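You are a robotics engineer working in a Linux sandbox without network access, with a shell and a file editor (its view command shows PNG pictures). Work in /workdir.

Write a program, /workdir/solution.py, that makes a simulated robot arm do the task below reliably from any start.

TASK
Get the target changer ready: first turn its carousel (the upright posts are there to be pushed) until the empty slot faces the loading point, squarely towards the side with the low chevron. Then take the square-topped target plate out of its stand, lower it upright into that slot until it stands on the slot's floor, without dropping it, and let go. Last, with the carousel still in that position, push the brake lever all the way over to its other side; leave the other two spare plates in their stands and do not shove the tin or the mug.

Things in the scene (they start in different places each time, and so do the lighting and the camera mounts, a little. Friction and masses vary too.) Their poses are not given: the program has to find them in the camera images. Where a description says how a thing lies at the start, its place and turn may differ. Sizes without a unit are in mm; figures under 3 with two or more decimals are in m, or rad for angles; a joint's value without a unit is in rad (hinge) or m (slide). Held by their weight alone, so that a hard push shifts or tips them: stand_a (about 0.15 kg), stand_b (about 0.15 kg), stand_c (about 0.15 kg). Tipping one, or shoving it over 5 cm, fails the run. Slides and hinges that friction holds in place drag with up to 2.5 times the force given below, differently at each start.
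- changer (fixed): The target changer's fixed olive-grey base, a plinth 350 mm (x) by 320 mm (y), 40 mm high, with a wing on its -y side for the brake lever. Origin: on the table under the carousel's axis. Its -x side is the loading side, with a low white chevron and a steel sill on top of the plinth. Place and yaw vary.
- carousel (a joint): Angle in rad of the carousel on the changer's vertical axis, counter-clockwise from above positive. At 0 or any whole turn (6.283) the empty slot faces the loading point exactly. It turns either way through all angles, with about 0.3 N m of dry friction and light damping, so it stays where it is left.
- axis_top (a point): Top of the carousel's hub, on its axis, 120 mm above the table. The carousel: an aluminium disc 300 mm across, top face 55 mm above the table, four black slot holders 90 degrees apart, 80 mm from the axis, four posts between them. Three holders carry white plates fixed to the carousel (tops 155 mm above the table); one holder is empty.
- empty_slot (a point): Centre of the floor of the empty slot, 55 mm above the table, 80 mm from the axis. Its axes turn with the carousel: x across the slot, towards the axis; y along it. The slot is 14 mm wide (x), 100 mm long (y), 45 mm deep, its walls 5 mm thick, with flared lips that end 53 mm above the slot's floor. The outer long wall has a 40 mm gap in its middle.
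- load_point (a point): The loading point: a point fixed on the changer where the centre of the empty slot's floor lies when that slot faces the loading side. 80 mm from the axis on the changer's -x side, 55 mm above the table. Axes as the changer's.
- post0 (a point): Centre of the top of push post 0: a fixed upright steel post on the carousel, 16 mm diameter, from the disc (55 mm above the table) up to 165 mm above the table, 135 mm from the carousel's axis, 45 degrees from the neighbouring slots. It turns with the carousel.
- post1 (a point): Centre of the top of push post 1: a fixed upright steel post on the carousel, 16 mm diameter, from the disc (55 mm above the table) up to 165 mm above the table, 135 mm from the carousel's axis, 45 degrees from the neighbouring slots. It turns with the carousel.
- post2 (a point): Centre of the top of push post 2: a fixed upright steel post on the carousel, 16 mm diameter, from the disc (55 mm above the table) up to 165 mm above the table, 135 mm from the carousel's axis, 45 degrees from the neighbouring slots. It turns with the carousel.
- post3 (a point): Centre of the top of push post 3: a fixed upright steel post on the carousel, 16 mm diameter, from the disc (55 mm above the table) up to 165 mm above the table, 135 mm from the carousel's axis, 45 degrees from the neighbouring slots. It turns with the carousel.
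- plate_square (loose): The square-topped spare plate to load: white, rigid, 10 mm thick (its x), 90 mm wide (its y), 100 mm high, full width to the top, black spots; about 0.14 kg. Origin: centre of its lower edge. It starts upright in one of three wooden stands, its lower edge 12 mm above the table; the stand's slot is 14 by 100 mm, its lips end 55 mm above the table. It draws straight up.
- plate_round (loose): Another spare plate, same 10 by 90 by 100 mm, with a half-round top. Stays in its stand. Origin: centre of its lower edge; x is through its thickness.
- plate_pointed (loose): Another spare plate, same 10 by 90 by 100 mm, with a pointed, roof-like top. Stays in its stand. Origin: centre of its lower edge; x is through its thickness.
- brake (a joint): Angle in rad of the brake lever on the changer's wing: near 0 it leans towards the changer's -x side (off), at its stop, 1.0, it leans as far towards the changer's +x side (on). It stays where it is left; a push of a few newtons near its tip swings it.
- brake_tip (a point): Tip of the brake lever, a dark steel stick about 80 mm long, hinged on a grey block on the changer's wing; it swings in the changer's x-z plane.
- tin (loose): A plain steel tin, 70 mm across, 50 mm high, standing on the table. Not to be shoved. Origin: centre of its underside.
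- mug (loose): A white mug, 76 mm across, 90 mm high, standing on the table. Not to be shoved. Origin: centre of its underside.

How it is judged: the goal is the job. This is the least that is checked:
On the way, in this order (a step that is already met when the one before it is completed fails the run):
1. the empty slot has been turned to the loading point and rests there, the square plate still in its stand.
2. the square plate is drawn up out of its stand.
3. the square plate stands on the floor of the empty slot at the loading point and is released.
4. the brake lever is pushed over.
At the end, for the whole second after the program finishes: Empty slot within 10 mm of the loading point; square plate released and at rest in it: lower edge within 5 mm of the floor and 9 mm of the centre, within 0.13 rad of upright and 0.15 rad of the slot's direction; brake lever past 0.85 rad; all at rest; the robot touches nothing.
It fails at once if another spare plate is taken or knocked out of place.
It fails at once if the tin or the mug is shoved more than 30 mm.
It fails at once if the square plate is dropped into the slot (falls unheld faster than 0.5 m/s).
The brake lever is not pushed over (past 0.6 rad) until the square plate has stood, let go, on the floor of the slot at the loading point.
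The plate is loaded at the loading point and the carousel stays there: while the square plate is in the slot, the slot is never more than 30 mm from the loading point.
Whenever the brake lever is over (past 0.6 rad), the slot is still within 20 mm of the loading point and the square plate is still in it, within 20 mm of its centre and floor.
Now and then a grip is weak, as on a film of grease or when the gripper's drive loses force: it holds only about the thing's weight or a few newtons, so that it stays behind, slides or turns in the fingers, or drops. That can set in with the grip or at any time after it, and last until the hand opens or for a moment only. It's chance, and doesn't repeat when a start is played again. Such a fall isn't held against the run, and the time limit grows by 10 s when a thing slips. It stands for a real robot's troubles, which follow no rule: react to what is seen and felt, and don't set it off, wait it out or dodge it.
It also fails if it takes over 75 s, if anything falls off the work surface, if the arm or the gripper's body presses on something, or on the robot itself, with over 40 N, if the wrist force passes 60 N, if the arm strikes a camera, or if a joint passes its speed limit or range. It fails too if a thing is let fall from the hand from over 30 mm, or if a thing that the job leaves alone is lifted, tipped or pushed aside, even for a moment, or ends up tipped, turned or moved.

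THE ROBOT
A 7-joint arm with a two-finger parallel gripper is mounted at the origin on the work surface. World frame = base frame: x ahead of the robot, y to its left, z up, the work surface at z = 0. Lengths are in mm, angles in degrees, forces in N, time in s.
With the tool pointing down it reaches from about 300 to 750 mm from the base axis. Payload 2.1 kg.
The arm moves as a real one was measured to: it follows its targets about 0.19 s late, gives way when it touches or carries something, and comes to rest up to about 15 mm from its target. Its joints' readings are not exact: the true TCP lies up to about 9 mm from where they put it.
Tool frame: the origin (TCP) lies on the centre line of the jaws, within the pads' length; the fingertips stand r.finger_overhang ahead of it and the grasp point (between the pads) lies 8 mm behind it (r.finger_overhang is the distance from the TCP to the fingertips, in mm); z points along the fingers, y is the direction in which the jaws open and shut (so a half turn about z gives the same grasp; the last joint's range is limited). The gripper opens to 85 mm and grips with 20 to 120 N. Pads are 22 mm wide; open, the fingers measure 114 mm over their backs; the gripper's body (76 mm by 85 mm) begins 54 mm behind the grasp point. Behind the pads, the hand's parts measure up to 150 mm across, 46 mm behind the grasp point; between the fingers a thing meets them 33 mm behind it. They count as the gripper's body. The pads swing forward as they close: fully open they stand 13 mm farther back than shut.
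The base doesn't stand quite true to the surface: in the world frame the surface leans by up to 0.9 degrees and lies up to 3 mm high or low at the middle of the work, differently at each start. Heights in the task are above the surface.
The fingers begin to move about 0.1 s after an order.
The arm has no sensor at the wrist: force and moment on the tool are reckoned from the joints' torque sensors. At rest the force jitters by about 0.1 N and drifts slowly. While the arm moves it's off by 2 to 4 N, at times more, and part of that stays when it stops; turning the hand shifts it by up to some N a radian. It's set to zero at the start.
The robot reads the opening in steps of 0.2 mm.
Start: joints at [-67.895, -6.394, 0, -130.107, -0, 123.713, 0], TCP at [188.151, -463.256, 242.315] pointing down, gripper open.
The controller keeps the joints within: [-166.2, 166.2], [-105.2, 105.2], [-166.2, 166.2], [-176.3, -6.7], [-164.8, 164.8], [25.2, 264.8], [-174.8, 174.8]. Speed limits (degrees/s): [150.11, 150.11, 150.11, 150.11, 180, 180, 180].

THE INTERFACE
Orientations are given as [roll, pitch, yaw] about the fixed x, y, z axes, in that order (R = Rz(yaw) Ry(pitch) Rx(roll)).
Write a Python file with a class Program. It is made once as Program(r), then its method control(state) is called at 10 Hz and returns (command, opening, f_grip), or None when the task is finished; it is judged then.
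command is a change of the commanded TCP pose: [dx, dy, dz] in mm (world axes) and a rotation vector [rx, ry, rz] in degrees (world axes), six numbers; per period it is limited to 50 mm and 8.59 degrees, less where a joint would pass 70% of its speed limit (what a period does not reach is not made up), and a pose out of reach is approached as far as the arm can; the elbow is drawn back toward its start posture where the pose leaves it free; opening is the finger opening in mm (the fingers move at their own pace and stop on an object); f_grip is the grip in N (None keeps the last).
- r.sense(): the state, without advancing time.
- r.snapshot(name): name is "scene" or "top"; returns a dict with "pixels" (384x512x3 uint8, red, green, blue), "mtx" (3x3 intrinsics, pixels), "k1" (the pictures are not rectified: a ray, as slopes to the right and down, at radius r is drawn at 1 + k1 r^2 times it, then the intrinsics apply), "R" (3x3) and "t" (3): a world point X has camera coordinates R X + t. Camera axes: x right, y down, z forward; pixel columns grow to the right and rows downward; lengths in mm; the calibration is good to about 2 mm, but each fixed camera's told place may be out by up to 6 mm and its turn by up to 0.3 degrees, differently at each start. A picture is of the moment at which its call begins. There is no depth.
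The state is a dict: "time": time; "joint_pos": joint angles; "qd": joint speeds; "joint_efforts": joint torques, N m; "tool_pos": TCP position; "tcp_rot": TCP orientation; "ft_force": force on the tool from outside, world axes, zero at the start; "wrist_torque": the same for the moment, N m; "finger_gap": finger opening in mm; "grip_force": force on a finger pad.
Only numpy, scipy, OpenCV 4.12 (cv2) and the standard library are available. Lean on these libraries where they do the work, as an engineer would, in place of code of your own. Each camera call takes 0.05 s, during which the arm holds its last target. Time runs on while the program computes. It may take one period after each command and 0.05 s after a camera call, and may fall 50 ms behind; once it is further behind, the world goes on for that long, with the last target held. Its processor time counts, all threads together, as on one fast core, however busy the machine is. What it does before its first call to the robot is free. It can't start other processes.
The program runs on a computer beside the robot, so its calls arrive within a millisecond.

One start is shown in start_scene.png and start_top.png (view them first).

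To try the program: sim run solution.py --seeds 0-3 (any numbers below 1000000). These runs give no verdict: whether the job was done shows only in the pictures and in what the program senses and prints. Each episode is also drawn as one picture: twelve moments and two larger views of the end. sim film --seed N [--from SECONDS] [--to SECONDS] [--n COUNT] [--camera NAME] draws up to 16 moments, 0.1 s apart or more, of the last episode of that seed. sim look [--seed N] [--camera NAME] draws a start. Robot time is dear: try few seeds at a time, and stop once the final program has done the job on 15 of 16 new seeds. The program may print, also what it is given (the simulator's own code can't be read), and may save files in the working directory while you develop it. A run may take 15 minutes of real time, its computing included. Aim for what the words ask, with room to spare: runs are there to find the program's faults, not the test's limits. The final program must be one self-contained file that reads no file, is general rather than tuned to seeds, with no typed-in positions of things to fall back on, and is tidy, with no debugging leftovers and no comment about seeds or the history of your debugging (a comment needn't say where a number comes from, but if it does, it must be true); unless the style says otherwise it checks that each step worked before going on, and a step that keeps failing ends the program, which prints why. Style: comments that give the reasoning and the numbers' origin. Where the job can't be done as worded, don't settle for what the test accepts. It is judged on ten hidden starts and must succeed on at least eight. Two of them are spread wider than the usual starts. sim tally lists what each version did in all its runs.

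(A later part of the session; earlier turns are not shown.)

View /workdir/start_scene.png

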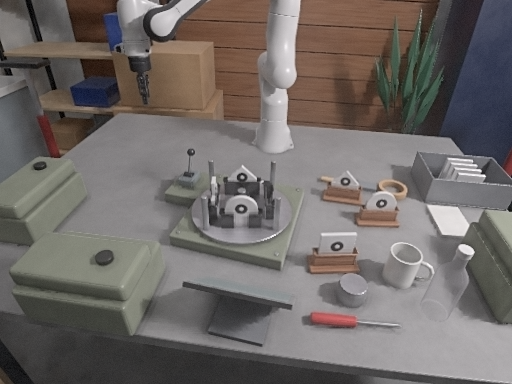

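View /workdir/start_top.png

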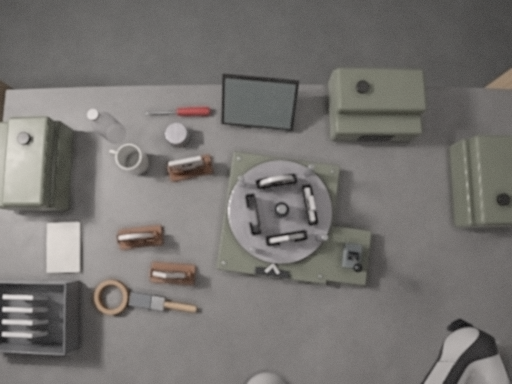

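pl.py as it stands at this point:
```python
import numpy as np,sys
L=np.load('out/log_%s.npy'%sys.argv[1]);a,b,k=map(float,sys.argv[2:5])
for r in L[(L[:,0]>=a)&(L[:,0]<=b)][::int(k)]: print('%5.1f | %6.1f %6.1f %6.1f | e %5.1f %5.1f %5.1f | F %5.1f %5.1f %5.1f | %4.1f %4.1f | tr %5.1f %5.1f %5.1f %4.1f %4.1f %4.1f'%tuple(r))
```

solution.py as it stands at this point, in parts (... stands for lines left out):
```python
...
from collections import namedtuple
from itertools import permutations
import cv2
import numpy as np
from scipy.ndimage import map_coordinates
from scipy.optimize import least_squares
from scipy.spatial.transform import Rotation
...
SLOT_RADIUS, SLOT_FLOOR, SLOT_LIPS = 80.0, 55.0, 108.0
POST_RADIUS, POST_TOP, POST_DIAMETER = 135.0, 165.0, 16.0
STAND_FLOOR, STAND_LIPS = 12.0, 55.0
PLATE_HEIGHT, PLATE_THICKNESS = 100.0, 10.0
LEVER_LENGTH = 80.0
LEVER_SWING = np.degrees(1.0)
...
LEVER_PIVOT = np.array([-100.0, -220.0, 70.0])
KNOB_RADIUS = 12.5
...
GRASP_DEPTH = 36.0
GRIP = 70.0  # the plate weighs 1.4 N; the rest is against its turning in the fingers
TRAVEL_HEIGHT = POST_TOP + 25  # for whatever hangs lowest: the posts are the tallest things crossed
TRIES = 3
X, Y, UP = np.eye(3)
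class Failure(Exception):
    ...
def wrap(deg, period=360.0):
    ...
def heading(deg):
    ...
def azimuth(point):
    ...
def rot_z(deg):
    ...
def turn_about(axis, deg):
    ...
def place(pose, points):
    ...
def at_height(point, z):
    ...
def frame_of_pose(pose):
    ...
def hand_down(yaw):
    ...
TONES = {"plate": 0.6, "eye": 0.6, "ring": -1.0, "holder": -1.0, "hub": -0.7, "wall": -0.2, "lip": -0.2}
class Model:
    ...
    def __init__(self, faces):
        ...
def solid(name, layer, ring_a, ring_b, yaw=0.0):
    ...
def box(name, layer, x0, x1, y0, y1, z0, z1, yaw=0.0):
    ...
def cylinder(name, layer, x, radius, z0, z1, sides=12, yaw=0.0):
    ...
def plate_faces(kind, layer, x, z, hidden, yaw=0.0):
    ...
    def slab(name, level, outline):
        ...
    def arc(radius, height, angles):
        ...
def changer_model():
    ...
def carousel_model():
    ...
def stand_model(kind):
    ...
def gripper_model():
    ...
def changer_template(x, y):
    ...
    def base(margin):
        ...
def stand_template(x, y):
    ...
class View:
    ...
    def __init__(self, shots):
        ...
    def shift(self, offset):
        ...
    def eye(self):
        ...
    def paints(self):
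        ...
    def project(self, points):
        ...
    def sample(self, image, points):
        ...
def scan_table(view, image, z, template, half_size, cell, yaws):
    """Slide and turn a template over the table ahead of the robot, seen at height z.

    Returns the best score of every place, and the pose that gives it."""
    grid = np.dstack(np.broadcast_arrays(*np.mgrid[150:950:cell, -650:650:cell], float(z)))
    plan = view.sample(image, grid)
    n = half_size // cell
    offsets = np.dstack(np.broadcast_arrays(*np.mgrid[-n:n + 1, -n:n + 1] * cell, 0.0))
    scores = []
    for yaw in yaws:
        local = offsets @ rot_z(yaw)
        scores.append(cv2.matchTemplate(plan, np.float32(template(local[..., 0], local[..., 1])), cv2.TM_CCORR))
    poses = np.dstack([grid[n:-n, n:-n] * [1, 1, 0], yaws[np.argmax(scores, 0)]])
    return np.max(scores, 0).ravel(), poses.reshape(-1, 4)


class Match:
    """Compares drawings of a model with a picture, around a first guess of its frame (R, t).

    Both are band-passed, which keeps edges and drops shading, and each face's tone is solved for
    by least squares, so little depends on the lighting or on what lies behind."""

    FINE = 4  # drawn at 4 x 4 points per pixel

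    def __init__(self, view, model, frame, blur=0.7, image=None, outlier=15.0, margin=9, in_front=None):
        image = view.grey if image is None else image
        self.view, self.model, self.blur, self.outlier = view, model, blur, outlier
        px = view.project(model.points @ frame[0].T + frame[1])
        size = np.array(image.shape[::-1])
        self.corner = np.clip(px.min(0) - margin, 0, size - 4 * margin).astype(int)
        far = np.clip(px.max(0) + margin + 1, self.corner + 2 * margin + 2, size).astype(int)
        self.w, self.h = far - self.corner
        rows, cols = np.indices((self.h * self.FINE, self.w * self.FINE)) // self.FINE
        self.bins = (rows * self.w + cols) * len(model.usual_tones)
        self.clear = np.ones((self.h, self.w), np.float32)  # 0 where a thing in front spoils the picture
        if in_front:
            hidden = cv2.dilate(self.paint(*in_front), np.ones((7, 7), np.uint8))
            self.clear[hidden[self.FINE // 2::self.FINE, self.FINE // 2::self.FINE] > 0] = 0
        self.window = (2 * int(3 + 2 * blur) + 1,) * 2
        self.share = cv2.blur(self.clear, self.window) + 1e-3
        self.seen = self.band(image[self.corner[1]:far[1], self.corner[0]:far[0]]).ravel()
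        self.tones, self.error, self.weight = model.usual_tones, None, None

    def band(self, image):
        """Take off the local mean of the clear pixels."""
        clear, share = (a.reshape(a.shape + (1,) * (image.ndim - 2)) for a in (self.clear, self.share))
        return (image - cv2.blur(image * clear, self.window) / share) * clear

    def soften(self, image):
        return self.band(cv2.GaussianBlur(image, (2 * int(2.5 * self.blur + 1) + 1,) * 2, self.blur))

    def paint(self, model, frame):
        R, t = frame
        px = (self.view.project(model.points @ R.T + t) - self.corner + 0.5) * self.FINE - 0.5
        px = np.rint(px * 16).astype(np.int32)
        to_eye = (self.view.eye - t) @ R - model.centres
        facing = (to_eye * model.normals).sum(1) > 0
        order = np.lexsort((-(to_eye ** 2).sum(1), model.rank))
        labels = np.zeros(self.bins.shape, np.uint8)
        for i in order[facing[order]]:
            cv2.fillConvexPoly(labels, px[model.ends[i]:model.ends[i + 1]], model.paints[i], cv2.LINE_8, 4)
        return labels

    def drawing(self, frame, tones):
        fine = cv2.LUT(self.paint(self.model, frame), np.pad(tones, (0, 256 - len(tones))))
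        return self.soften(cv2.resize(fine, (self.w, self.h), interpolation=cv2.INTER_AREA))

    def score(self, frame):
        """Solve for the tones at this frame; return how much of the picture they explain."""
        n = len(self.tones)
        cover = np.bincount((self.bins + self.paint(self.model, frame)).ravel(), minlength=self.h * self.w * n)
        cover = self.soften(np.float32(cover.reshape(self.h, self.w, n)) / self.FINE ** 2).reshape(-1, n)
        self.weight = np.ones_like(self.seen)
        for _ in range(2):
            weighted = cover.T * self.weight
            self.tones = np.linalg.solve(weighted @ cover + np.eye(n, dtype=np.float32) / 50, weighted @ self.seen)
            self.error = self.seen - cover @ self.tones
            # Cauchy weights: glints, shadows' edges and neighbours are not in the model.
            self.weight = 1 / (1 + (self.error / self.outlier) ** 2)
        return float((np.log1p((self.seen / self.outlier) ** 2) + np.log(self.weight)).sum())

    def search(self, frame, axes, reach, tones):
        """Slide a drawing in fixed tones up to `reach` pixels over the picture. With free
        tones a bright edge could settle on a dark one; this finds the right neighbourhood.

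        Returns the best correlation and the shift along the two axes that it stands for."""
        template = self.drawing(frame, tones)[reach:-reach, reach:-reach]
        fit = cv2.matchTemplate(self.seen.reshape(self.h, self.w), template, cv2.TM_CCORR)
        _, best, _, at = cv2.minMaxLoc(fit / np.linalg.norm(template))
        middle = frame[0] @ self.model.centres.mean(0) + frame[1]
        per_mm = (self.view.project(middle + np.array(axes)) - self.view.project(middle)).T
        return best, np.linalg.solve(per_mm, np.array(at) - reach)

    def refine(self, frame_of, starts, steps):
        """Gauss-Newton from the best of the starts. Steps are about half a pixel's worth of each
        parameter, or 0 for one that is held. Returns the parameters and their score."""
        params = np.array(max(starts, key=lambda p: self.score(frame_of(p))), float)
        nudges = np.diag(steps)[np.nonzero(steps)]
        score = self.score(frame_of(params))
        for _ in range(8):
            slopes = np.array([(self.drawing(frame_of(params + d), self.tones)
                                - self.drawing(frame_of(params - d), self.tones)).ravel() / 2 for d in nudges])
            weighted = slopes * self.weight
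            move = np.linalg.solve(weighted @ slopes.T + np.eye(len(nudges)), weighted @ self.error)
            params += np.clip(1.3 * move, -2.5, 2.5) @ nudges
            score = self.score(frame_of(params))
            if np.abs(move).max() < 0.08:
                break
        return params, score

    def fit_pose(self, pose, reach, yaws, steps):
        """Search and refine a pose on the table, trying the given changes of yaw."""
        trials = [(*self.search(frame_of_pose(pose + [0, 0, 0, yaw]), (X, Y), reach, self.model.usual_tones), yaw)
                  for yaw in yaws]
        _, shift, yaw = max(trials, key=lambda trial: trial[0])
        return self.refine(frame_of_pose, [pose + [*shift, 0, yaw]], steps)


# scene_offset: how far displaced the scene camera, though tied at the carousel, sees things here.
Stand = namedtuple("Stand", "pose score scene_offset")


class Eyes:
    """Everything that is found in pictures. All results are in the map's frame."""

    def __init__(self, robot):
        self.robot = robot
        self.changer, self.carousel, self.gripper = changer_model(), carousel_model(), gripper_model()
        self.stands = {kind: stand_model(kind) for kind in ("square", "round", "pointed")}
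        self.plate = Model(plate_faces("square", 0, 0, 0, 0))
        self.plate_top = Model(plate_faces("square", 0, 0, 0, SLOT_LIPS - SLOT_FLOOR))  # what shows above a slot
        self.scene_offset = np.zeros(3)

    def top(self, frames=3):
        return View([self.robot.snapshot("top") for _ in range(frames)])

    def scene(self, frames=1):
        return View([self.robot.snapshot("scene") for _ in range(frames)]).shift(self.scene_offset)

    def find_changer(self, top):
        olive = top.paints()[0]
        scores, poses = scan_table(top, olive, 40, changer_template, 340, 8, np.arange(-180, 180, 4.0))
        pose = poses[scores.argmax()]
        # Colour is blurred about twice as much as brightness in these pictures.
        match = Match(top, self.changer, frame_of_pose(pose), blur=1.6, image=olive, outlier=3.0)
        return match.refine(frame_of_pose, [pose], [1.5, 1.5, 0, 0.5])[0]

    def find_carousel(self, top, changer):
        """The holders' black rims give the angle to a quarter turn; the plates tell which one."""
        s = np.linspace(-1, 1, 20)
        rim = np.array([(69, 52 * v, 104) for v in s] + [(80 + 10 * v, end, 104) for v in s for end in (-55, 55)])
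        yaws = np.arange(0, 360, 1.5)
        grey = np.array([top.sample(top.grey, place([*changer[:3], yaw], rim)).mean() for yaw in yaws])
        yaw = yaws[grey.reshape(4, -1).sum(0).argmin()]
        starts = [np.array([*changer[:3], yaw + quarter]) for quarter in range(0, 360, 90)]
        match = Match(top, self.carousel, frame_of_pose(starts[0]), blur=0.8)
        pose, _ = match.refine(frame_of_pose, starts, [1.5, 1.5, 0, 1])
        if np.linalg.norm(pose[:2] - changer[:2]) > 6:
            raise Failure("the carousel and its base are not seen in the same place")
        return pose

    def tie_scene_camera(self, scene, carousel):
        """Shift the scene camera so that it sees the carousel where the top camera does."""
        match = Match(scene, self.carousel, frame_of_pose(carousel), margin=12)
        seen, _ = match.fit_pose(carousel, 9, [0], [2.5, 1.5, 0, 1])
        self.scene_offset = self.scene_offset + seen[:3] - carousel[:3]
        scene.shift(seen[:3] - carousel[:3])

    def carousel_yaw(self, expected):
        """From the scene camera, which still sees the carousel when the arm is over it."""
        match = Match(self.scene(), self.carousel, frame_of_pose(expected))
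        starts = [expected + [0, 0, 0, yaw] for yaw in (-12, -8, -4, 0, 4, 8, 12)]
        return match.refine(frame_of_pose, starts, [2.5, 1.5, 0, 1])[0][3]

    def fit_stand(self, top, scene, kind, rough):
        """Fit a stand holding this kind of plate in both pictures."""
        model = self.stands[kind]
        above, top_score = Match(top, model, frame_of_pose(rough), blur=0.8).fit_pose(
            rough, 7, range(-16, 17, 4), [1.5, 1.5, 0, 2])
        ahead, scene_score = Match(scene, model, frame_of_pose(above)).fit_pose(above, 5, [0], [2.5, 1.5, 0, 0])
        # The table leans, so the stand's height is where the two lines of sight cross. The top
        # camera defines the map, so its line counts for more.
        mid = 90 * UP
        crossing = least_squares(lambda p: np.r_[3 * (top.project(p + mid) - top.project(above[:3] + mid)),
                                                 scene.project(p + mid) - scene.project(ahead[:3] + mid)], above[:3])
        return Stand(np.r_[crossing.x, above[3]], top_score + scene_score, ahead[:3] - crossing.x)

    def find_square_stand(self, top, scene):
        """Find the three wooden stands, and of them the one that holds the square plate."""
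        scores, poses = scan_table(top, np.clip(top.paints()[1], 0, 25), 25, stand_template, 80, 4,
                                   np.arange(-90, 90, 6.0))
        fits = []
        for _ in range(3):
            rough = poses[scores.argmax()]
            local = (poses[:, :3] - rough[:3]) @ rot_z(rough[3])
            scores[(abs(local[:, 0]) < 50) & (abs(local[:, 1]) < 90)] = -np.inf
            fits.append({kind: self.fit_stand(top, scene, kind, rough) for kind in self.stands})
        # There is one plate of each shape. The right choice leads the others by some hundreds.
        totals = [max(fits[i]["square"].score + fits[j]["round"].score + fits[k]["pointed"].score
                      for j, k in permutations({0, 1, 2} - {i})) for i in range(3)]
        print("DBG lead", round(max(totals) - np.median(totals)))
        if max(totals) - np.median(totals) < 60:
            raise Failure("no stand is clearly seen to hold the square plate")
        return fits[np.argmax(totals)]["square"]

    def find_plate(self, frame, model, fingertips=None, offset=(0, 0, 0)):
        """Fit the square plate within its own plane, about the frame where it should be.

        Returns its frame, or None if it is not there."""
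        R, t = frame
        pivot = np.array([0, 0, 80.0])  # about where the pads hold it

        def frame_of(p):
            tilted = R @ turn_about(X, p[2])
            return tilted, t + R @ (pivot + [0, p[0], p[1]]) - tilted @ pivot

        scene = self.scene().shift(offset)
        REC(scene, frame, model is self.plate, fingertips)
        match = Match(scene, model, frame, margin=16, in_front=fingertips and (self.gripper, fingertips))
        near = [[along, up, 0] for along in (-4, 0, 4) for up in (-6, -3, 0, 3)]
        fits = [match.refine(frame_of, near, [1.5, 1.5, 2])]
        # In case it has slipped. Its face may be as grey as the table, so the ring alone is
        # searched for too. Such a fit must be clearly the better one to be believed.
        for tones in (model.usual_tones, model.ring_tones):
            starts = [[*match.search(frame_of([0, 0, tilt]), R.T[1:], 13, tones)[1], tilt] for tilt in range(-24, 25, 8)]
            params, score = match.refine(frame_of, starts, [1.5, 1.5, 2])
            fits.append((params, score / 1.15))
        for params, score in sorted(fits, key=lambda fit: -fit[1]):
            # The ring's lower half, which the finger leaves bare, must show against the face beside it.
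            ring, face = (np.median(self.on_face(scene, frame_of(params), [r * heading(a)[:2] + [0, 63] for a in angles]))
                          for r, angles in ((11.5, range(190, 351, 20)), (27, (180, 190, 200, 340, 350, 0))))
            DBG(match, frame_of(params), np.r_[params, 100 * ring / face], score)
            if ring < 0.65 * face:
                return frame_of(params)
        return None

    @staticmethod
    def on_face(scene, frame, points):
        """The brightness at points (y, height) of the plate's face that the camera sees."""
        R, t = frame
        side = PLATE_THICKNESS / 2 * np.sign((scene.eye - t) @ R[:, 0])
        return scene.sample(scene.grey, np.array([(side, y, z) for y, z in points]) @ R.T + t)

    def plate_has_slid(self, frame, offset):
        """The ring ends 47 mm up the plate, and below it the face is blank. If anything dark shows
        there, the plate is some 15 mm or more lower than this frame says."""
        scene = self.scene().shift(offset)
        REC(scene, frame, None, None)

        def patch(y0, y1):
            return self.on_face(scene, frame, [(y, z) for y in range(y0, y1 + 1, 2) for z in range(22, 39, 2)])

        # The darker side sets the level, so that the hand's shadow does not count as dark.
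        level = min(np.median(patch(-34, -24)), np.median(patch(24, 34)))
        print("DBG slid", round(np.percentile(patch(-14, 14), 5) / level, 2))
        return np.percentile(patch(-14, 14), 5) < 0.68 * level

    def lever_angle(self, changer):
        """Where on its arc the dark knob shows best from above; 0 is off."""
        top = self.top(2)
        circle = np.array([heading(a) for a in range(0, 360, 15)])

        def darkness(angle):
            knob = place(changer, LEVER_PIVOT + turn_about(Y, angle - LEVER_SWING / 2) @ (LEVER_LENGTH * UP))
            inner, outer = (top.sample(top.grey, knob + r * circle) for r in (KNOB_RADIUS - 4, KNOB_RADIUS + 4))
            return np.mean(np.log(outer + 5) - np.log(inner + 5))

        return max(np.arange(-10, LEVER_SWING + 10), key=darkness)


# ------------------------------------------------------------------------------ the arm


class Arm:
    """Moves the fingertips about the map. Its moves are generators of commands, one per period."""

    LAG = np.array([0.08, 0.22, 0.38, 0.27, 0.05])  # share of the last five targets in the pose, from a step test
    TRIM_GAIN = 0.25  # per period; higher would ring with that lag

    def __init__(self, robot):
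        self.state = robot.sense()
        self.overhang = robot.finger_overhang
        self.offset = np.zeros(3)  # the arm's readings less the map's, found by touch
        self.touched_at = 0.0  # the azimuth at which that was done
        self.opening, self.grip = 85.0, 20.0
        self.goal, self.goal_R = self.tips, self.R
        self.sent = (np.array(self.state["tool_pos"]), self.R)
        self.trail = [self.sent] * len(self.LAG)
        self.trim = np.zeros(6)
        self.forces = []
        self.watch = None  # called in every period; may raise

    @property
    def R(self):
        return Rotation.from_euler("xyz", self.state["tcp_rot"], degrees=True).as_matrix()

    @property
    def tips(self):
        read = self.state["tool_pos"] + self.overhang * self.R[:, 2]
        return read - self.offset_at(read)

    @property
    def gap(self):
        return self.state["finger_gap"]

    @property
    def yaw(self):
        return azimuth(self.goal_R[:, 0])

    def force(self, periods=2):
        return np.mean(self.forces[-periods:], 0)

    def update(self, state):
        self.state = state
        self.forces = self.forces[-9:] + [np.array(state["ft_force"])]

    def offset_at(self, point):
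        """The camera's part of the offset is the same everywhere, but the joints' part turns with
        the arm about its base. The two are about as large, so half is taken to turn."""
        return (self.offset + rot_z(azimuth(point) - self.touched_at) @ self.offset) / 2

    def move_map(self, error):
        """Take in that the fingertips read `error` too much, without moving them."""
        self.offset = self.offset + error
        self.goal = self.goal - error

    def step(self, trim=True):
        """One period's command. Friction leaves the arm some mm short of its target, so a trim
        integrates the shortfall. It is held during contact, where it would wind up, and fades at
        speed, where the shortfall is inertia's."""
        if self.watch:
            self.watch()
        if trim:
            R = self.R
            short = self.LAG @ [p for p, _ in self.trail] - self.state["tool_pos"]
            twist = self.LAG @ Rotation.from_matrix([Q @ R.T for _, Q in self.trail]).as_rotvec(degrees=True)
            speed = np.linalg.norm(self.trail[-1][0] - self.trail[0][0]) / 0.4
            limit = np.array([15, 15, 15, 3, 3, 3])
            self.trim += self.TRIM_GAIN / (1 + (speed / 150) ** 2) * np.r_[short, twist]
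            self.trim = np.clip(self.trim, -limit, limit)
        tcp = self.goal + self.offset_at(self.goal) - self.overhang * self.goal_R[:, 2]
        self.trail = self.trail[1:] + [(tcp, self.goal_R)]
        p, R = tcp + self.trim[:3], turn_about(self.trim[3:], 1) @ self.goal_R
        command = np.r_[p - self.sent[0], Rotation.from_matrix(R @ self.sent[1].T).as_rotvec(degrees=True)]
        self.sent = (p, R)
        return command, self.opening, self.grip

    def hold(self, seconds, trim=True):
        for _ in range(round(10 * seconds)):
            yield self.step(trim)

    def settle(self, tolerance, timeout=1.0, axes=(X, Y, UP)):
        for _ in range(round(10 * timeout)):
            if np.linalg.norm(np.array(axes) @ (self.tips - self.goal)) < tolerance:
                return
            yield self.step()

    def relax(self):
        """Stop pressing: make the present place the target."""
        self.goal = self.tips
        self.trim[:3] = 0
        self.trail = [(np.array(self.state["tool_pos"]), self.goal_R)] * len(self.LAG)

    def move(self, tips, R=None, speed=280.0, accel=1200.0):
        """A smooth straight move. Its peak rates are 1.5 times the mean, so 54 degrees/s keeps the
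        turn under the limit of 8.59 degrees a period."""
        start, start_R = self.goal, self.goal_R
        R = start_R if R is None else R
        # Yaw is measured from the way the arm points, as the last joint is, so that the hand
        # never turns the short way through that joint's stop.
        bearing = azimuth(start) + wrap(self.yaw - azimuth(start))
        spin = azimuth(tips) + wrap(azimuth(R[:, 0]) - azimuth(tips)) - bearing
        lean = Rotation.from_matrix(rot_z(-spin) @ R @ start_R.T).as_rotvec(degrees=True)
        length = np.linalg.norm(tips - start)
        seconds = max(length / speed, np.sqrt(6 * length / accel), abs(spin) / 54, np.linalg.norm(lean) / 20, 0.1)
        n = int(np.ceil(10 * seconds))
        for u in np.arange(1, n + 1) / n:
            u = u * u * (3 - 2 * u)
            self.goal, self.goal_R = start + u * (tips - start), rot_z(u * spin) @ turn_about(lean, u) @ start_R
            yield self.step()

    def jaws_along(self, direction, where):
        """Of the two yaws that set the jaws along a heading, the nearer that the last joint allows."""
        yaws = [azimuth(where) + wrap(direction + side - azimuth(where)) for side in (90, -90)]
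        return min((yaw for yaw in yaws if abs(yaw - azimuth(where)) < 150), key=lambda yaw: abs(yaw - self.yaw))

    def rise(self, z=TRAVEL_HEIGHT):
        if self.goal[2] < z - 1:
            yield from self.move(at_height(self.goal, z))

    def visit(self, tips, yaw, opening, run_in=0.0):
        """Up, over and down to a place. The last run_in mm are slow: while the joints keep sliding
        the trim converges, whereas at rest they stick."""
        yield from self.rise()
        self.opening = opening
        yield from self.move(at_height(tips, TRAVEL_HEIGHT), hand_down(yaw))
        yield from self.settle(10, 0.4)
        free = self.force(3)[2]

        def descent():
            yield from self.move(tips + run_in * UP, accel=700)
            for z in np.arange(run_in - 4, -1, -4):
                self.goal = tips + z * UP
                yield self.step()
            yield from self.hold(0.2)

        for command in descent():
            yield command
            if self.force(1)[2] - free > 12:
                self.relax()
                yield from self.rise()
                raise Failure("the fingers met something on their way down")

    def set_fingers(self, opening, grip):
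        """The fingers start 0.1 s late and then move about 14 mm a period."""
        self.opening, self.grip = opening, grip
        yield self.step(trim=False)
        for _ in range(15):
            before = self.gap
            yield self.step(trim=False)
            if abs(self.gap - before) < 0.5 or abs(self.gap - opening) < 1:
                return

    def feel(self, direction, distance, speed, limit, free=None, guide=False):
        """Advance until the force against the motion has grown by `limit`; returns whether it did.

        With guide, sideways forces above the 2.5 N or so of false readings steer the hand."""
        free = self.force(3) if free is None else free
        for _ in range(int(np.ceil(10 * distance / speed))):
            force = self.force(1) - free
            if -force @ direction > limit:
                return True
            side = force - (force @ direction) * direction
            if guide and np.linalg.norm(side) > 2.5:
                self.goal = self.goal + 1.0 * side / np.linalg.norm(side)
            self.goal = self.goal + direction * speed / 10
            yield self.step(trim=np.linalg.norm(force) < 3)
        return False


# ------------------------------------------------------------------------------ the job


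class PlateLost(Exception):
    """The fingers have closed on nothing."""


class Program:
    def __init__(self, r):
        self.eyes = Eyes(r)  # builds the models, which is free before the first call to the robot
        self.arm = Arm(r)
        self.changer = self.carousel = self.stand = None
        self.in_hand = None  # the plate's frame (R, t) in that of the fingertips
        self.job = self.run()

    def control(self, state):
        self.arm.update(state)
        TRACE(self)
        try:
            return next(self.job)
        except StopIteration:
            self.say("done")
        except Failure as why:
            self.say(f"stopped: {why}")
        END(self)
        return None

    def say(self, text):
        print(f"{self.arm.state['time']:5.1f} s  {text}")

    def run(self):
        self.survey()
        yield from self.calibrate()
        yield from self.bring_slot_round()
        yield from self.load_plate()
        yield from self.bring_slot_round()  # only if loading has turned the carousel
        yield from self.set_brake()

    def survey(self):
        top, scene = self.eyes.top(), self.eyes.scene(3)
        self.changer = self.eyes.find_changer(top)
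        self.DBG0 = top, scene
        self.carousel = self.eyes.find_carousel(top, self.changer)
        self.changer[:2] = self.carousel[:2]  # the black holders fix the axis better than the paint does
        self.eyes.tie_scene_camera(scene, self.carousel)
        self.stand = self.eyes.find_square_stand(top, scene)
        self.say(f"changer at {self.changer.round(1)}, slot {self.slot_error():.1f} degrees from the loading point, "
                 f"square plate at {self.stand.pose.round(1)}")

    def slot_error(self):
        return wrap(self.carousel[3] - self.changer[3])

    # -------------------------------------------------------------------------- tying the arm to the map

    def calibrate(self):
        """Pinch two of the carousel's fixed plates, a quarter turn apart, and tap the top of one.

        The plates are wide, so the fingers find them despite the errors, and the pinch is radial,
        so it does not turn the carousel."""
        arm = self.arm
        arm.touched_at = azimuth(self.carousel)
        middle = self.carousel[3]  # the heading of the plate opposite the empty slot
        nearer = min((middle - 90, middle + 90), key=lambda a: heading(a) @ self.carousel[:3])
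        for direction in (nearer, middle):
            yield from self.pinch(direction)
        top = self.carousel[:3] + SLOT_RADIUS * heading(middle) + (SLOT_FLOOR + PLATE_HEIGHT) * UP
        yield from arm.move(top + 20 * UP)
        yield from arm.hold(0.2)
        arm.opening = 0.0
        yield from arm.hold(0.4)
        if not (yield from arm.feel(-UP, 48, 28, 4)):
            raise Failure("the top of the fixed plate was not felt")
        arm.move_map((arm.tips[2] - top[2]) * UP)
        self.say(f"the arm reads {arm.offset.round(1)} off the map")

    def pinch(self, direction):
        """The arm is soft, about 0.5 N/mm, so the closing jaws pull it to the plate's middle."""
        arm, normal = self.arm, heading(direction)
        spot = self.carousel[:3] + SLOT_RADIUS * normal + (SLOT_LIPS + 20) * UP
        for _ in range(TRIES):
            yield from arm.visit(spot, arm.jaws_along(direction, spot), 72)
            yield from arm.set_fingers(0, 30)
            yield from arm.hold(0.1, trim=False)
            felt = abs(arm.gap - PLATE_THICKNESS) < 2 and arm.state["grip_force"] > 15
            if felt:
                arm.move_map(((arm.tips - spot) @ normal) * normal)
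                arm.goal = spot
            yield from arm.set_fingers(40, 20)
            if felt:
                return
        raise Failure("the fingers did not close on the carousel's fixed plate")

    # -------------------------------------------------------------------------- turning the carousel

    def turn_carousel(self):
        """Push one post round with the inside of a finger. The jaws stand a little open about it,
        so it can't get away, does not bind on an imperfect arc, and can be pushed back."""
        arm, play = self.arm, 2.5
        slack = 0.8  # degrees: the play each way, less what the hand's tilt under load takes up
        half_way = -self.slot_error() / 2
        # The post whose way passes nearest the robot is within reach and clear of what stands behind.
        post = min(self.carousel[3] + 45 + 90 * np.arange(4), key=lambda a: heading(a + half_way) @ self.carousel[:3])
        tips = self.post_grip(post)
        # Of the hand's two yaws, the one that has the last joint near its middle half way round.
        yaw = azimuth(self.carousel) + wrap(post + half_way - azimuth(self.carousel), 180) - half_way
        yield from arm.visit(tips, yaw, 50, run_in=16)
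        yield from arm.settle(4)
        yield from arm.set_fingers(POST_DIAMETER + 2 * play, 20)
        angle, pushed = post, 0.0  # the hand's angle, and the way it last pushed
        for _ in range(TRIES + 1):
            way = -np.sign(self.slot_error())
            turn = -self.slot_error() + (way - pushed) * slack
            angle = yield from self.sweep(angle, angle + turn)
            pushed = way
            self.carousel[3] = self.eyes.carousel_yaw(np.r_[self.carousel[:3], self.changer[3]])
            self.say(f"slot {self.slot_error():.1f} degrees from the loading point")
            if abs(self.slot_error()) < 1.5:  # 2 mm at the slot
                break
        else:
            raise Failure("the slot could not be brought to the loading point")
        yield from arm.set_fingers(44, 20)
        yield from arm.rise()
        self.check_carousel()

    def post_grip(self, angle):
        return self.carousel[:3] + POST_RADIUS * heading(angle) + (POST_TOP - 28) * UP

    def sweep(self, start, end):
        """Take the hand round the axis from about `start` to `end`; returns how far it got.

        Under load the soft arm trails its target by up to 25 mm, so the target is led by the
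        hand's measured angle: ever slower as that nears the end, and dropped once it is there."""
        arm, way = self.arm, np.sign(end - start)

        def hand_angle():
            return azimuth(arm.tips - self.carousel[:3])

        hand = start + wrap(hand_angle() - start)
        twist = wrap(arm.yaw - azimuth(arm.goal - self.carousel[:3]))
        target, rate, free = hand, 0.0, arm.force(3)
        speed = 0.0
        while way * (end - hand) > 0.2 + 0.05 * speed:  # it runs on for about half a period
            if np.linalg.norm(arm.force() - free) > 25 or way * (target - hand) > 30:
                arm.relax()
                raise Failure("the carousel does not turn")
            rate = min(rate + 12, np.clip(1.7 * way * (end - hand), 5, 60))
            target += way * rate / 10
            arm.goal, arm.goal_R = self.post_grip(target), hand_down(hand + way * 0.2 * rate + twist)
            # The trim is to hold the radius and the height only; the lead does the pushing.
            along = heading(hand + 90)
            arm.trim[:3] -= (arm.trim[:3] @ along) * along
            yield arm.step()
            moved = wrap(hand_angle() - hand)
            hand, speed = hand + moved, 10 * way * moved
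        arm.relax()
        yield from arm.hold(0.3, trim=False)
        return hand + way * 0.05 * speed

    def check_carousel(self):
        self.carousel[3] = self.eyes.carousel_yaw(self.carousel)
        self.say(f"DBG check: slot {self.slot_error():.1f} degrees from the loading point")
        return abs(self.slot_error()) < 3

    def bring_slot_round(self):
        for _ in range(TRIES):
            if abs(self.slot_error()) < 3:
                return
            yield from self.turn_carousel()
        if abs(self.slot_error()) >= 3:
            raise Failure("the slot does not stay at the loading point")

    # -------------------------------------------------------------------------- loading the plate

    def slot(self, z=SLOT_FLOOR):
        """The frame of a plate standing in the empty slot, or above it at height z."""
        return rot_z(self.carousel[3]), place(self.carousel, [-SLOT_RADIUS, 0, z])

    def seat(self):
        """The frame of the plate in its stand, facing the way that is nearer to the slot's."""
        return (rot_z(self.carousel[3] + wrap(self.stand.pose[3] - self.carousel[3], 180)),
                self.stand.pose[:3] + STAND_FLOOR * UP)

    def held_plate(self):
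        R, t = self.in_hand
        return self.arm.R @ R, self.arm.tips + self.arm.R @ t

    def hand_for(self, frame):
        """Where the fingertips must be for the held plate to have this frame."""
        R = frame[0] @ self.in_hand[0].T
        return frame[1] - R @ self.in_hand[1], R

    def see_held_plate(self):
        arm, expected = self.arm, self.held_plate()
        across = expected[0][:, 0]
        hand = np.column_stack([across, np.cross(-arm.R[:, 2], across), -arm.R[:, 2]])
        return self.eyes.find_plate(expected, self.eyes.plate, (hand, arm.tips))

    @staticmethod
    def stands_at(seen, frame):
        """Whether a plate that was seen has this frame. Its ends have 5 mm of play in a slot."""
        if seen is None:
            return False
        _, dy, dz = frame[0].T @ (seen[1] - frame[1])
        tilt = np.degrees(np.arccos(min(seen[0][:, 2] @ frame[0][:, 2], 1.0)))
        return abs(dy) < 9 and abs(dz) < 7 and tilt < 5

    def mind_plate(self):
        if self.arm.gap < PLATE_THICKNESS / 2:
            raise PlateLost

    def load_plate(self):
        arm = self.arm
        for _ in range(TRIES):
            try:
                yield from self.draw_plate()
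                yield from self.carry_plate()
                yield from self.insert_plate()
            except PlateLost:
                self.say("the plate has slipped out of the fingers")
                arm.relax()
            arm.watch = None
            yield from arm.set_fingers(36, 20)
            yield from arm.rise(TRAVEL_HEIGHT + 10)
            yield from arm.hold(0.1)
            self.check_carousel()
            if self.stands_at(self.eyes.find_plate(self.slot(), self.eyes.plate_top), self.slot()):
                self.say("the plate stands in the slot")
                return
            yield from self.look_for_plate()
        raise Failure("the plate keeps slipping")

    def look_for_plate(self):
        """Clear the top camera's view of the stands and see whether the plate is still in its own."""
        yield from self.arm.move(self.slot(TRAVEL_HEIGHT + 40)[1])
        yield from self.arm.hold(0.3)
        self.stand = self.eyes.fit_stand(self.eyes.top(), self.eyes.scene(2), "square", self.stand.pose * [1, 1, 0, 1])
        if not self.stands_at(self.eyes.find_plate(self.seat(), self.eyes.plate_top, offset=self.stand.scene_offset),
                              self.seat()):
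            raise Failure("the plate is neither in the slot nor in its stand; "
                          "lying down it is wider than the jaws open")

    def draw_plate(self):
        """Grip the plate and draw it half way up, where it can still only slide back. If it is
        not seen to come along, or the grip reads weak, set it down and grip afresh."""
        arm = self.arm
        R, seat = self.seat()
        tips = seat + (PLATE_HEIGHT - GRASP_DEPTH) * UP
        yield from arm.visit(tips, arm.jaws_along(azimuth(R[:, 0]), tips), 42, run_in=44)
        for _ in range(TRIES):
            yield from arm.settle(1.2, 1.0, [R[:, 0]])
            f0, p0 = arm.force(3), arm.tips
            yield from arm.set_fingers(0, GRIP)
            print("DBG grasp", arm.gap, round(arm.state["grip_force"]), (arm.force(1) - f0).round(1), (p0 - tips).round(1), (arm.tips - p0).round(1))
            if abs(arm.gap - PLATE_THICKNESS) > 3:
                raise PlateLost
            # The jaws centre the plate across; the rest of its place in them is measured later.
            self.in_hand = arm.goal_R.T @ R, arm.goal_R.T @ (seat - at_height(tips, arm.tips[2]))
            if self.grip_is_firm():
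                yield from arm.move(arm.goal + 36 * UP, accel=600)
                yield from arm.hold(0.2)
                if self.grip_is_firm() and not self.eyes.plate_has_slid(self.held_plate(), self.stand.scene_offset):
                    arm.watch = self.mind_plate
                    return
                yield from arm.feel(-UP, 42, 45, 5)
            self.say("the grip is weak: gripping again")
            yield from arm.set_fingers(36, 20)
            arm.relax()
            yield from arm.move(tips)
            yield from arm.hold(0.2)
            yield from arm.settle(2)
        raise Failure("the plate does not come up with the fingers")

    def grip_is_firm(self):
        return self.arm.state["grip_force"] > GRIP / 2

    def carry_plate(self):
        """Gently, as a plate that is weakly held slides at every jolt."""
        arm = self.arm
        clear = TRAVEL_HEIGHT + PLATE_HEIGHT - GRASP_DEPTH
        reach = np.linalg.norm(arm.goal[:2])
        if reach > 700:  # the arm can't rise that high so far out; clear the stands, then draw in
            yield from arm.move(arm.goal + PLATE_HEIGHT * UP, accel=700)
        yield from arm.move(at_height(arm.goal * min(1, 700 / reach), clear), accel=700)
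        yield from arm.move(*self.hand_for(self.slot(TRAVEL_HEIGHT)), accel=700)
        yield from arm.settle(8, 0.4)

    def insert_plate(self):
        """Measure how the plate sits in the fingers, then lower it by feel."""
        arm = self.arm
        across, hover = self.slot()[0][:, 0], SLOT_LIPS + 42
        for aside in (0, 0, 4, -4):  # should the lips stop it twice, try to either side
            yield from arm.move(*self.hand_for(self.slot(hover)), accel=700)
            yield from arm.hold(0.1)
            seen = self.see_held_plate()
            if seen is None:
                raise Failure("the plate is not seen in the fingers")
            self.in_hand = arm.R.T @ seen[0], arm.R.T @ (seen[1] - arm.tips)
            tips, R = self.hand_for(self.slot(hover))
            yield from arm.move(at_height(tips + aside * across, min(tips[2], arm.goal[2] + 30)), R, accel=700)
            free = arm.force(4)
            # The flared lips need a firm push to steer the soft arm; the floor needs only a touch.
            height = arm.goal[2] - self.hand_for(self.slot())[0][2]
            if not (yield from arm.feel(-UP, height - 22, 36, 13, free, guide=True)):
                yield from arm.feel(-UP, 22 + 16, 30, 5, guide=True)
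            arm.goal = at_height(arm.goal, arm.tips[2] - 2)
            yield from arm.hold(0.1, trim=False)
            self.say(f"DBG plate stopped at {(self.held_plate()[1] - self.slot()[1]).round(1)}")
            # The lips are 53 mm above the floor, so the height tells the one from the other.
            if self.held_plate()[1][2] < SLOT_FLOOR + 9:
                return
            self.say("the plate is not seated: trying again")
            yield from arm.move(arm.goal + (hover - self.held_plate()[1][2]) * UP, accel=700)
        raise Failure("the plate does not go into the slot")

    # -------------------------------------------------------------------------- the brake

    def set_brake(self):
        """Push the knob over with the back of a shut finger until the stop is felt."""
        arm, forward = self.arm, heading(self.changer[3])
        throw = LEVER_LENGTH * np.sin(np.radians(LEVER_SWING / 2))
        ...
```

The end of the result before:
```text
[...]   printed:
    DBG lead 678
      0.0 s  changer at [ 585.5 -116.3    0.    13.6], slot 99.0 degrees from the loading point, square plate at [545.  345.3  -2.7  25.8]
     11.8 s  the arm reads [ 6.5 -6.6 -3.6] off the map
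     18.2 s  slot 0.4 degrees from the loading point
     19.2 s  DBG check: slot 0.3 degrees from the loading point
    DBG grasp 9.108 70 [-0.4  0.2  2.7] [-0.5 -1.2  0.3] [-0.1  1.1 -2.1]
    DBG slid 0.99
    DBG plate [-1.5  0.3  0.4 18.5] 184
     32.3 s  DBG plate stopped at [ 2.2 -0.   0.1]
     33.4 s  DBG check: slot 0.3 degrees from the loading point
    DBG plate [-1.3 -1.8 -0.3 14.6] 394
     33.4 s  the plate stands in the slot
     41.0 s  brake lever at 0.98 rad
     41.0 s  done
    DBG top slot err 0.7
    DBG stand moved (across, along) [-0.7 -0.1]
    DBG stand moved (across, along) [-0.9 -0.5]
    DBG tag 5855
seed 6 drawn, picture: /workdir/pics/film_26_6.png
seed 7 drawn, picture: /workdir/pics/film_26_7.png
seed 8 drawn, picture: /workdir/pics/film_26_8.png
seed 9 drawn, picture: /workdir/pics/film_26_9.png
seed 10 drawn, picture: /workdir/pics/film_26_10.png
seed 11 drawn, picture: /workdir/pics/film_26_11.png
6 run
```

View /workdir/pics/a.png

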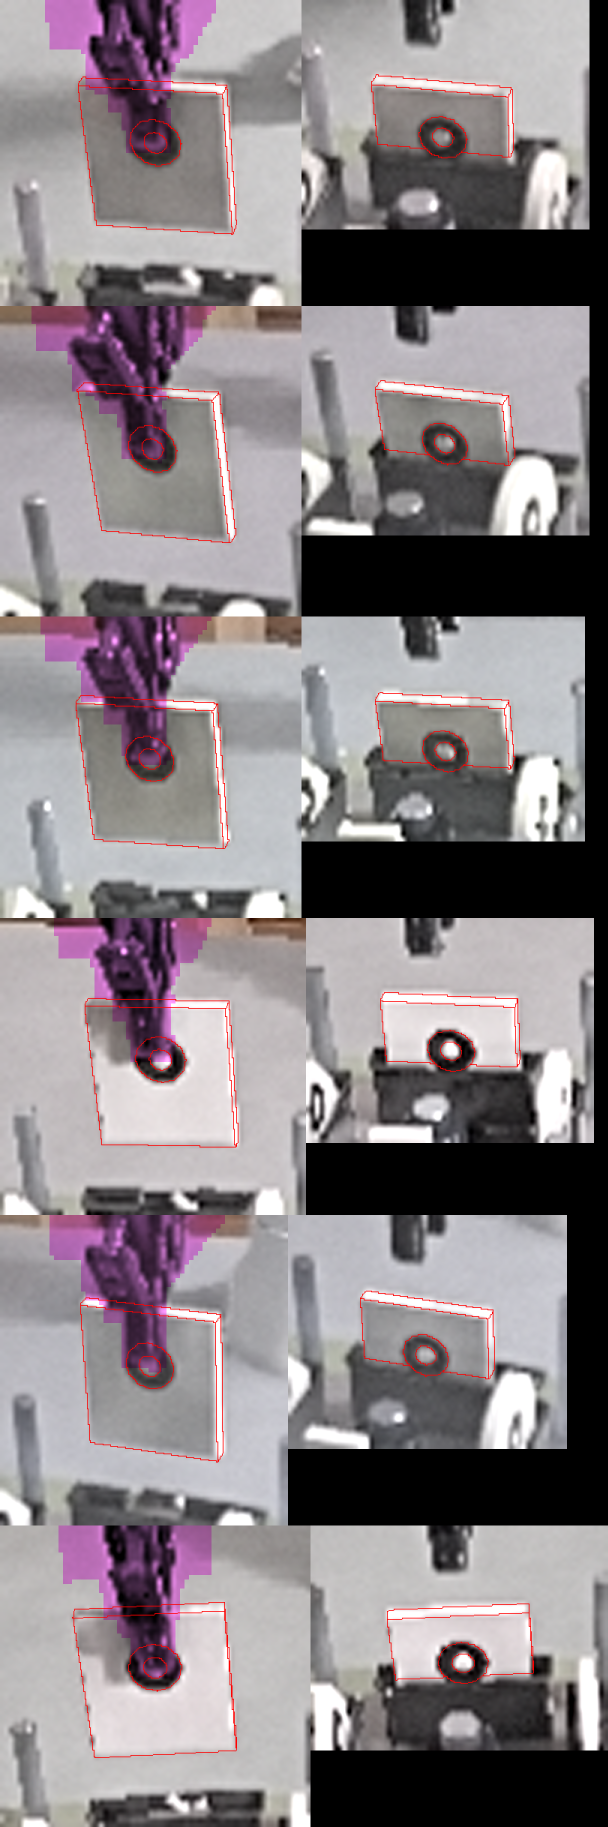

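```bash
cd /workdir; python3 pl.py 5527 11.5 22 4; python3 - <<'E'
s=open('solution.py').read()
def rep(a,b,n=1):
    global s
    assert s.count(a)>=1,a
    s=s.replace(a,b)
rep('''the arm about its base. The two are about as large, so half is taken to turn."""
        return (self.offset + rot_z(azimuth(point) - self.touched_at) @ self.offset) / 2''','''the arm about its base. Touch can't tell them apart; turning a third fitted trials best."""
        return (2 * self.offset + rot_z(azimuth(point) - self.touched_at) @ self.offset) / 3''')
a=s.index("    def see_held_plate"); b=s.index("    @staticmethod\n    def stands_at")
s=s[:a]+'''    def measure_held_plate(self):
        """Update how the plate sits in the fingers; returns its tilt."""
        arm, expected = self.arm, self.held_plate()
        across = expected[0][:, 0]
        hand = np.column_stack([across, np.cross(-arm.R[:, 2], across), -arm.R[:, 2]])
        seen = self.eyes.find_plate(expected, self.eyes.plate, (hand, arm.tips))
        if seen is None:
            self.say("the plate is felt but not made out: going by feel")
            return 0.0
        self.in_hand = arm.R.T @ seen[0], arm.R.T @ (seen[1] - arm.tips)
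        return abs(np.degrees(np.arcsin(seen[0][2, 1])))

'''+s[b:]
a=s.index("    def insert_plate"); b=s.index("    # -------------------------------------------------------------------------- the brake")
s=s[:a]+'''    def insert_plate(self):
        """Measure how the plate sits in the fingers, then lower it by feel."""
        arm = self.arm
        across, hover = self.slot()[0][:, 0], SLOT_LIPS + 42
        for aside in (0, 0, 5, -5):  # should the lips stop it twice, try to either side
            # If the plate has turned in the fingers, the hand leans to right it, but once only:
            # a plate that swings freely can't be righted that way, and the slot will guide it.
            for _ in range(2):
                yield from arm.move(*self.hand_for(self.slot(hover)), accel=700)
                yield from arm.hold(0.1)
                if self.measure_held_plate() < 3:
                    break
            tips = self.slot(hover)[1] + aside * across - arm.goal_R @ self.in_hand[1]
            yield from arm.move(tips, accel=700)
            free = arm.force(4)
            # The flared lips need a firm push to steer the soft arm; the floor needs only a touch.
            if not (yield from arm.feel(-UP, hover - SLOT_FLOOR - 22, 36, 13, free, guide=True)):
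                yield from arm.feel(-UP, 44, 30, 5, guide=True)
            arm.goal = at_height(arm.goal, arm.tips[2] - 2)
            yield from arm.hold(0.1, trim=False)
            self.say(f"DBG plate stopped at {(self.held_plate()[1] - self.slot()[1]).round(1)}")
            # The lips are 53 mm above the floor, so the height tells the one from the other.
            if self.held_plate()[1][2] < SLOT_FLOOR + 9:
                return
            self.say("the plate is not seated: trying again")
            yield from arm.move(arm.goal + (SLOT_LIPS + 20 - self.held_plate()[1][2]) * UP, accel=700)
        raise Failure("the plate does not go into the slot")

'''+s[b:]
rep("        for _ in range(TRIES):\n            yield from arm.settle(1.2","        for attempt in range(TRIES):\n            yield from arm.settle(1.2")
rep('''                if self.grip_is_firm() and not self.eyes.plate_has_slid(self.held_plate(), self.stand.scene_offset):''','''                # A picture that looks wrong after every fresh grip is more likely a shadow. Then the
                # finger gap decides: it closes if the plate stays behind.
                slid = attempt < TRIES - 1 and self.eyes.plate_has_slid(self.held_plate(), self.stand.scene_offset)
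                if self.grip_is_firm() and not slid:''')
open('solution.py','w').write(s)
E
cat > inj1.py <<'E'

# injection: first grip lets the plate stay behind (seen only by the camera); slot believed 7 mm off
_sf = Arm.set_fingers; N = [0]
def sf(self, o, g):
    if g == GRIP:
        N[0] += 1
    yield from _sf(self, o, g)
    if g == GRIP and N[0] == 1: self.opening = 13
Arm.set_fingers = sf
Program.grip_is_firm = lambda s: True
_ins = Program.insert_plate
def ins(self):
    self.arm.offset = self.arm.offset + ERR * heading(self.carousel[3])
    yield from _ins(self)
Program.insert_plate = ins
E
cat > inj2.py <<'E'

# injection: plate let go 20 mm up, after the check
_mv = Program.carry_plate; N = [0]
def cp(self):
    N[0] += 1
    if N[0] == 1:
        yield from self.arm.move(self.arm.goal - 18 * UP)
        yield from self.arm.set_fingers(20, 20)
        yield from self.arm.move(self.arm.goal + 45 * UP)
        yield from self.arm.hold(.3)
        yield from self.arm.set_fingers(0, 20)
    yield from _mv(self)
Program.carry_plate = cp
_ins = Program.insert_plate
def ins(self):
    self.arm.offset = self.arm.offset + ERR * heading(self.carousel[3])
    yield from _ins(self)
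Program.insert_plate = ins
E
(cat solution.py dbg_tail.py inj1.py; echo ERR=6) > dev1.py; (cat solution.py dbg_tail.py inj2.py; echo ERR=-6) > dev2.py; sim run dev1.py --seeds 12; sim run dev2.py --seeds 13
```

```text
 11.6 |  518.0 -118.1  154.9 | e   0.7   0.6  -4.6 | F  -3.5  -3.0   9.4 | -0.0  5.0 | tr   4.0   1.2  -1.1  0.4 -1.3  0.5
 12.0 |  522.0 -118.4  161.8 | e  -3.3   0.9  28.2 | F   0.2  -1.9  -1.3 |  0.0  0.0 | tr   4.4   1.7  -3.5  0.5 -1.6  0.4
 12.4 |  522.7 -119.8  184.1 | e  -4.3  -2.7   5.9 | F  -1.0  -1.6   0.1 | 43.3  0.0 | tr  -0.3   2.7   5.8  0.7 -0.7  0.4
 12.8 |  517.6 -128.0  190.0 | e  -0.0  -8.4   0.0 | F  -0.3  -0.8   0.0 | 50.1  0.0 | tr  -2.0   2.9   9.2  1.0  0.0  0.2
 13.2 |  515.0 -144.4  193.5 | e   1.4 -12.6  -3.5 | F   0.7  -0.6   0.7 | 50.1  0.0 | tr  -1.1   1.6   7.8  1.1  0.1 -0.0
 13.6 |  512.7 -169.0  193.8 | e   2.1 -13.2  -3.8 | F   0.4  -0.1   0.8 | 50.1  0.0 | tr   1.4   0.6   4.2  1.2  0.2 -0.1
 14.0 |  513.9 -196.3  190.0 | e  -0.7 -13.7  -0.0 | F   0.8   1.4  -0.2 | 50.1  0.0 | tr   3.0   0.6   2.4  1.3  0.4 -0.1
 14.4 |  512.6 -225.6  190.0 | e  -1.1 -12.8  -0.0 | F  -0.9   1.3  -1.7 | 50.1  0.0 | tr   2.8   1.2   2.5  1.4  0.5 -0.1
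 14.8 |  510.2 -253.2  190.3 | e  -0.3 -12.0  -0.3 | F  -1.1   1.4   0.6 | 50.1  0.0 | tr   2.9   2.5   2.4  1.4  0.6  0.0
 15.2 |  509.3 -276.1  190.0 | e  -0.9 -12.2   0.0 | F  -2.8   1.0  -0.8 | 50.1  0.0 | tr   3.2   2.8   2.2  1.3  0.6  0.2
 15.6 |  508.6 -295.8  189.8 | e  -1.2 -10.0   0.2 | F  -3.5   0.9   0.9 | 50.1  0.0 | tr   2.8   1.6   2.3  1.0  0.6  0.4
 16.0 |  508.3 -309.4  189.7 | e  -1.4  -6.2   0.3 | F  -2.0  -0.5  -0.0 | 50.1  0.0 | tr   2.1  -0.2   2.6  0.6  0.7  0.6
 16.4 |  508.2 -314.1  189.2 | e  -1.4  -2.8  -8.8 | F  -2.8  -0.3   0.5 | 50.1  0.0 | tr   0.8  -2.2   2.8  0.1  0.8  1.0
 16.8 |  506.1 -314.4  166.1 | e   0.7  -2.5 -13.1 | F  -2.6  -1.0   0.2 | 50.1  0.0 | tr   0.5  -4.6   1.1 -0.5  0.6  1.1
 17.2 |  508.4 -316.4  144.4 | e  -1.6  -0.4  -7.4 | F  -3.5  -1.0   0.7 | 50.1  0.0 | tr  -0.0  -5.9   1.0 -1.2 -0.3  0.9
 17.6 |  507.0 -317.6  137.3 | e  -0.2   0.7  -0.3 | F  -2.7  -0.3   0.2 | 36.8  0.0 | tr  -0.8  -6.0   1.1 -1.4 -0.5  0.8
 18.0 |  506.1 -318.7  136.8 | e  -6.7   4.7   0.2 | F  -2.7  -0.1   0.9 | 20.9  0.0 | tr  -1.9  -5.0   1.0 -1.4 -0.4  0.8
 18.4 |  495.3 -315.8  133.0 | e -35.8  28.2   4.0 | F   2.4  -5.1  -1.3 | 21.1  3.3 | tr  -2.9  -1.4   3.0 -1.2 -0.3  0.2
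 18.8 |  449.3 -283.6  133.4 | e -21.5  42.3   3.6 | F  -0.3  -9.3  -3.6 | 21.1  3.3 | tr  -1.9   1.7   5.2 -0.8  0.1 -0.0
 19.2 |  421.7 -228.7  135.4 | e  -3.9  42.6   1.6 | F  -4.6  -7.4  -3.6 | 21.1  3.2 | tr   1.0   2.6   6.8 -0.6 -0.1  0.4
 19.6 |  418.2 -169.5  136.3 | e  12.8  38.0   0.7 | F  -6.1  -5.3  -2.4 | 21.1  3.1 | tr   2.5   1.4   7.5 -0.6 -0.7  0.5
 20.0 |  436.8 -119.1  137.0 | e  25.3  29.3  -0.0 | F  -4.0  -5.1  -5.0 | 21.1  3.0 | tr   3.3   0.3   7.7 -0.3 -1.4  0.3
 20.4 |  459.8  -91.4  137.5 | e  21.7  16.2  -0.5 | F  -7.0  -2.7  -1.5 | 21.1  2.9 | tr   4.9  -0.1   7.5  0.4 -1.6 -0.2
 20.8 |  473.6  -80.2  137.7 | e  -2.3  -1.6   0.0 | F  -6.2  -0.5   2.0 | 21.1  2.5 | tr   0.0   0.0   0.0  0.9 -1.4 -0.5
 21.3 |  470.9  -84.5  136.2 | e   0.4   2.7   1.6 | F  -1.4  -0.1   0.6 | 34.4  0.0 | tr   0.0   0.0   0.0  0.9 -1.4 -0.5
 21.7 |  471.8  -83.9  137.9 | e  -0.5   2.1  26.0 | F  -0.8   0.4  -1.0 | 44.1  0.0 | tr   0.4   2.1   1.6  0.6 -1.1 -0.5
seed 12: ran (52.28 s, 0.62 s of it while the program computed)
  peaks (forces smoothed over 0.04 s; joint_speed as a share of its limit): {'wrist_N': 35.07, 'joint_speed': 0.55}
  printed:
    DBG lead 564
      0.0 s  changer at [ 538.1 -171.4    0.     5. ], slot 44.2 degrees from the loading point, square plate at [538.7 142.6  -2.6   8.6]
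     11.6 s  the arm reads [-0.6 -9.8  1.3] off the map
     16.8 s  slot 0.5 degrees from the loading point
     17.8 s  DBG check: slot 0.6 degrees from the loading point
    DBG grasp 9.108 69 [-0.8 -0.1  3.4] [-0.6 -0.4  0.3] [ 0.5 -0.5 -1.8]
    DBG slid 0.15
     23.0 s  the grip is weak: gripping again
    DBG grasp 0.207 16 [-0.4 -1.4  0.8] [ 5.   0.5 33.1] [-1.3 -0.2  2.4]
     26.4 s  the plate has slipped out of the fingers
     27.6 s  DBG check: slot 0.6 degrees from the loading point
    DBG plate [-41.9 -48.8   3.5  69.4] 55
    DBG plate [ 42.6 -16.    8.9  57.2] 31
    DBG plate [ 0.2  0.3 -0.4 18.7] 593
    DBG grasp 9.108 68 [0.1 0.9 0.7] [-0.8 -0.2  0.1] [ 0.4 -0.1 -1.6]
    DBG slid 0.99
    DBG plate [ 0.4 -3.8 -0.3 15.5] 652
     42.1 s  DBG plate stopped at [-2.9 -1.2 -4.4]
     43.2 s  DBG check: slot 0.6 degrees from the loading point
    DBG plate [-0.  -3.1 -1.8 37.4] 511
     43.2 s  the plate stands in the slot
     50.6 s  brake lever at 0.99 rad
     50.6 s  done
    DBG top slot err 0.3
    DBG stand moved (across, along) [ 3.3 -0.1]
    DBG stand moved (across, along) [3.7 0.2]
    DBG tag 5381
seed 12 drawn, picture: /workdir/pics/film_27_12.png
1 run
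seed 13: ran (50.66 s, 0.81 s of it while the program computed)
  peaks (forces smoothed over 0.04 s; joint_speed as a share of its limit): {'wrist_N': 13.9, 'joint_speed': 0.57}
  printed:
    DBG lead 366
      0.0 s  changer at [ 510.7 -197.2    0.    -6.5], slot 58.9 degrees from the loading point, square plate at [548.5 185.6   1.8  -0.7]
     11.7 s  the arm reads [-4.2 -8.7 -1.4] off the map
     17.0 s  slot 0.6 degrees from the loading point
     17.9 s  DBG check: slot 0.6 degrees from the loading point
    DBG grasp 9.108 69 [-0.5 -0.5  3.8] [-0.4 -1.   0.4] [ 0.7 -0.7 -1.9]
    DBG slid 1.0
     24.4 s  the plate has slipped out of the fingers
     25.5 s  DBG check: slot 0.7 degrees from the loading point
    DBG plate [ 21.2 -17.1  -3.1  31.5] 37
    DBG plate [ 0.3 -0.  -0.7 20. ] 547
    DBG grasp 9.108 69 [-0.4 -0.4  2.5] [-0.6 -0.7  0.2] [ 0.5 -0.3 -1.7]
    DBG slid 1.0
    DBG plate [ 4.9  2.   0.2 18.7] 252
     40.1 s  DBG plate stopped at [ 3.9 -1.3  3. ]
     41.2 s  DBG check: slot 0.6 degrees from the loading point
    DBG plate [-3.   1.2  0.1 15.7] 279
     41.2 s  the plate stands in the slot
     49.0 s  brake lever at 0.99 rad
     49.0 s  done
    DBG top slot err 0.8
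    DBG stand moved (across, along) [2.6 4.6]
    DBG stand moved (across, along) [2.8 4.4]
    DBG tag 5107
seed 13 drawn, picture: /workdir/pics/film_28_13.png
1 run
```

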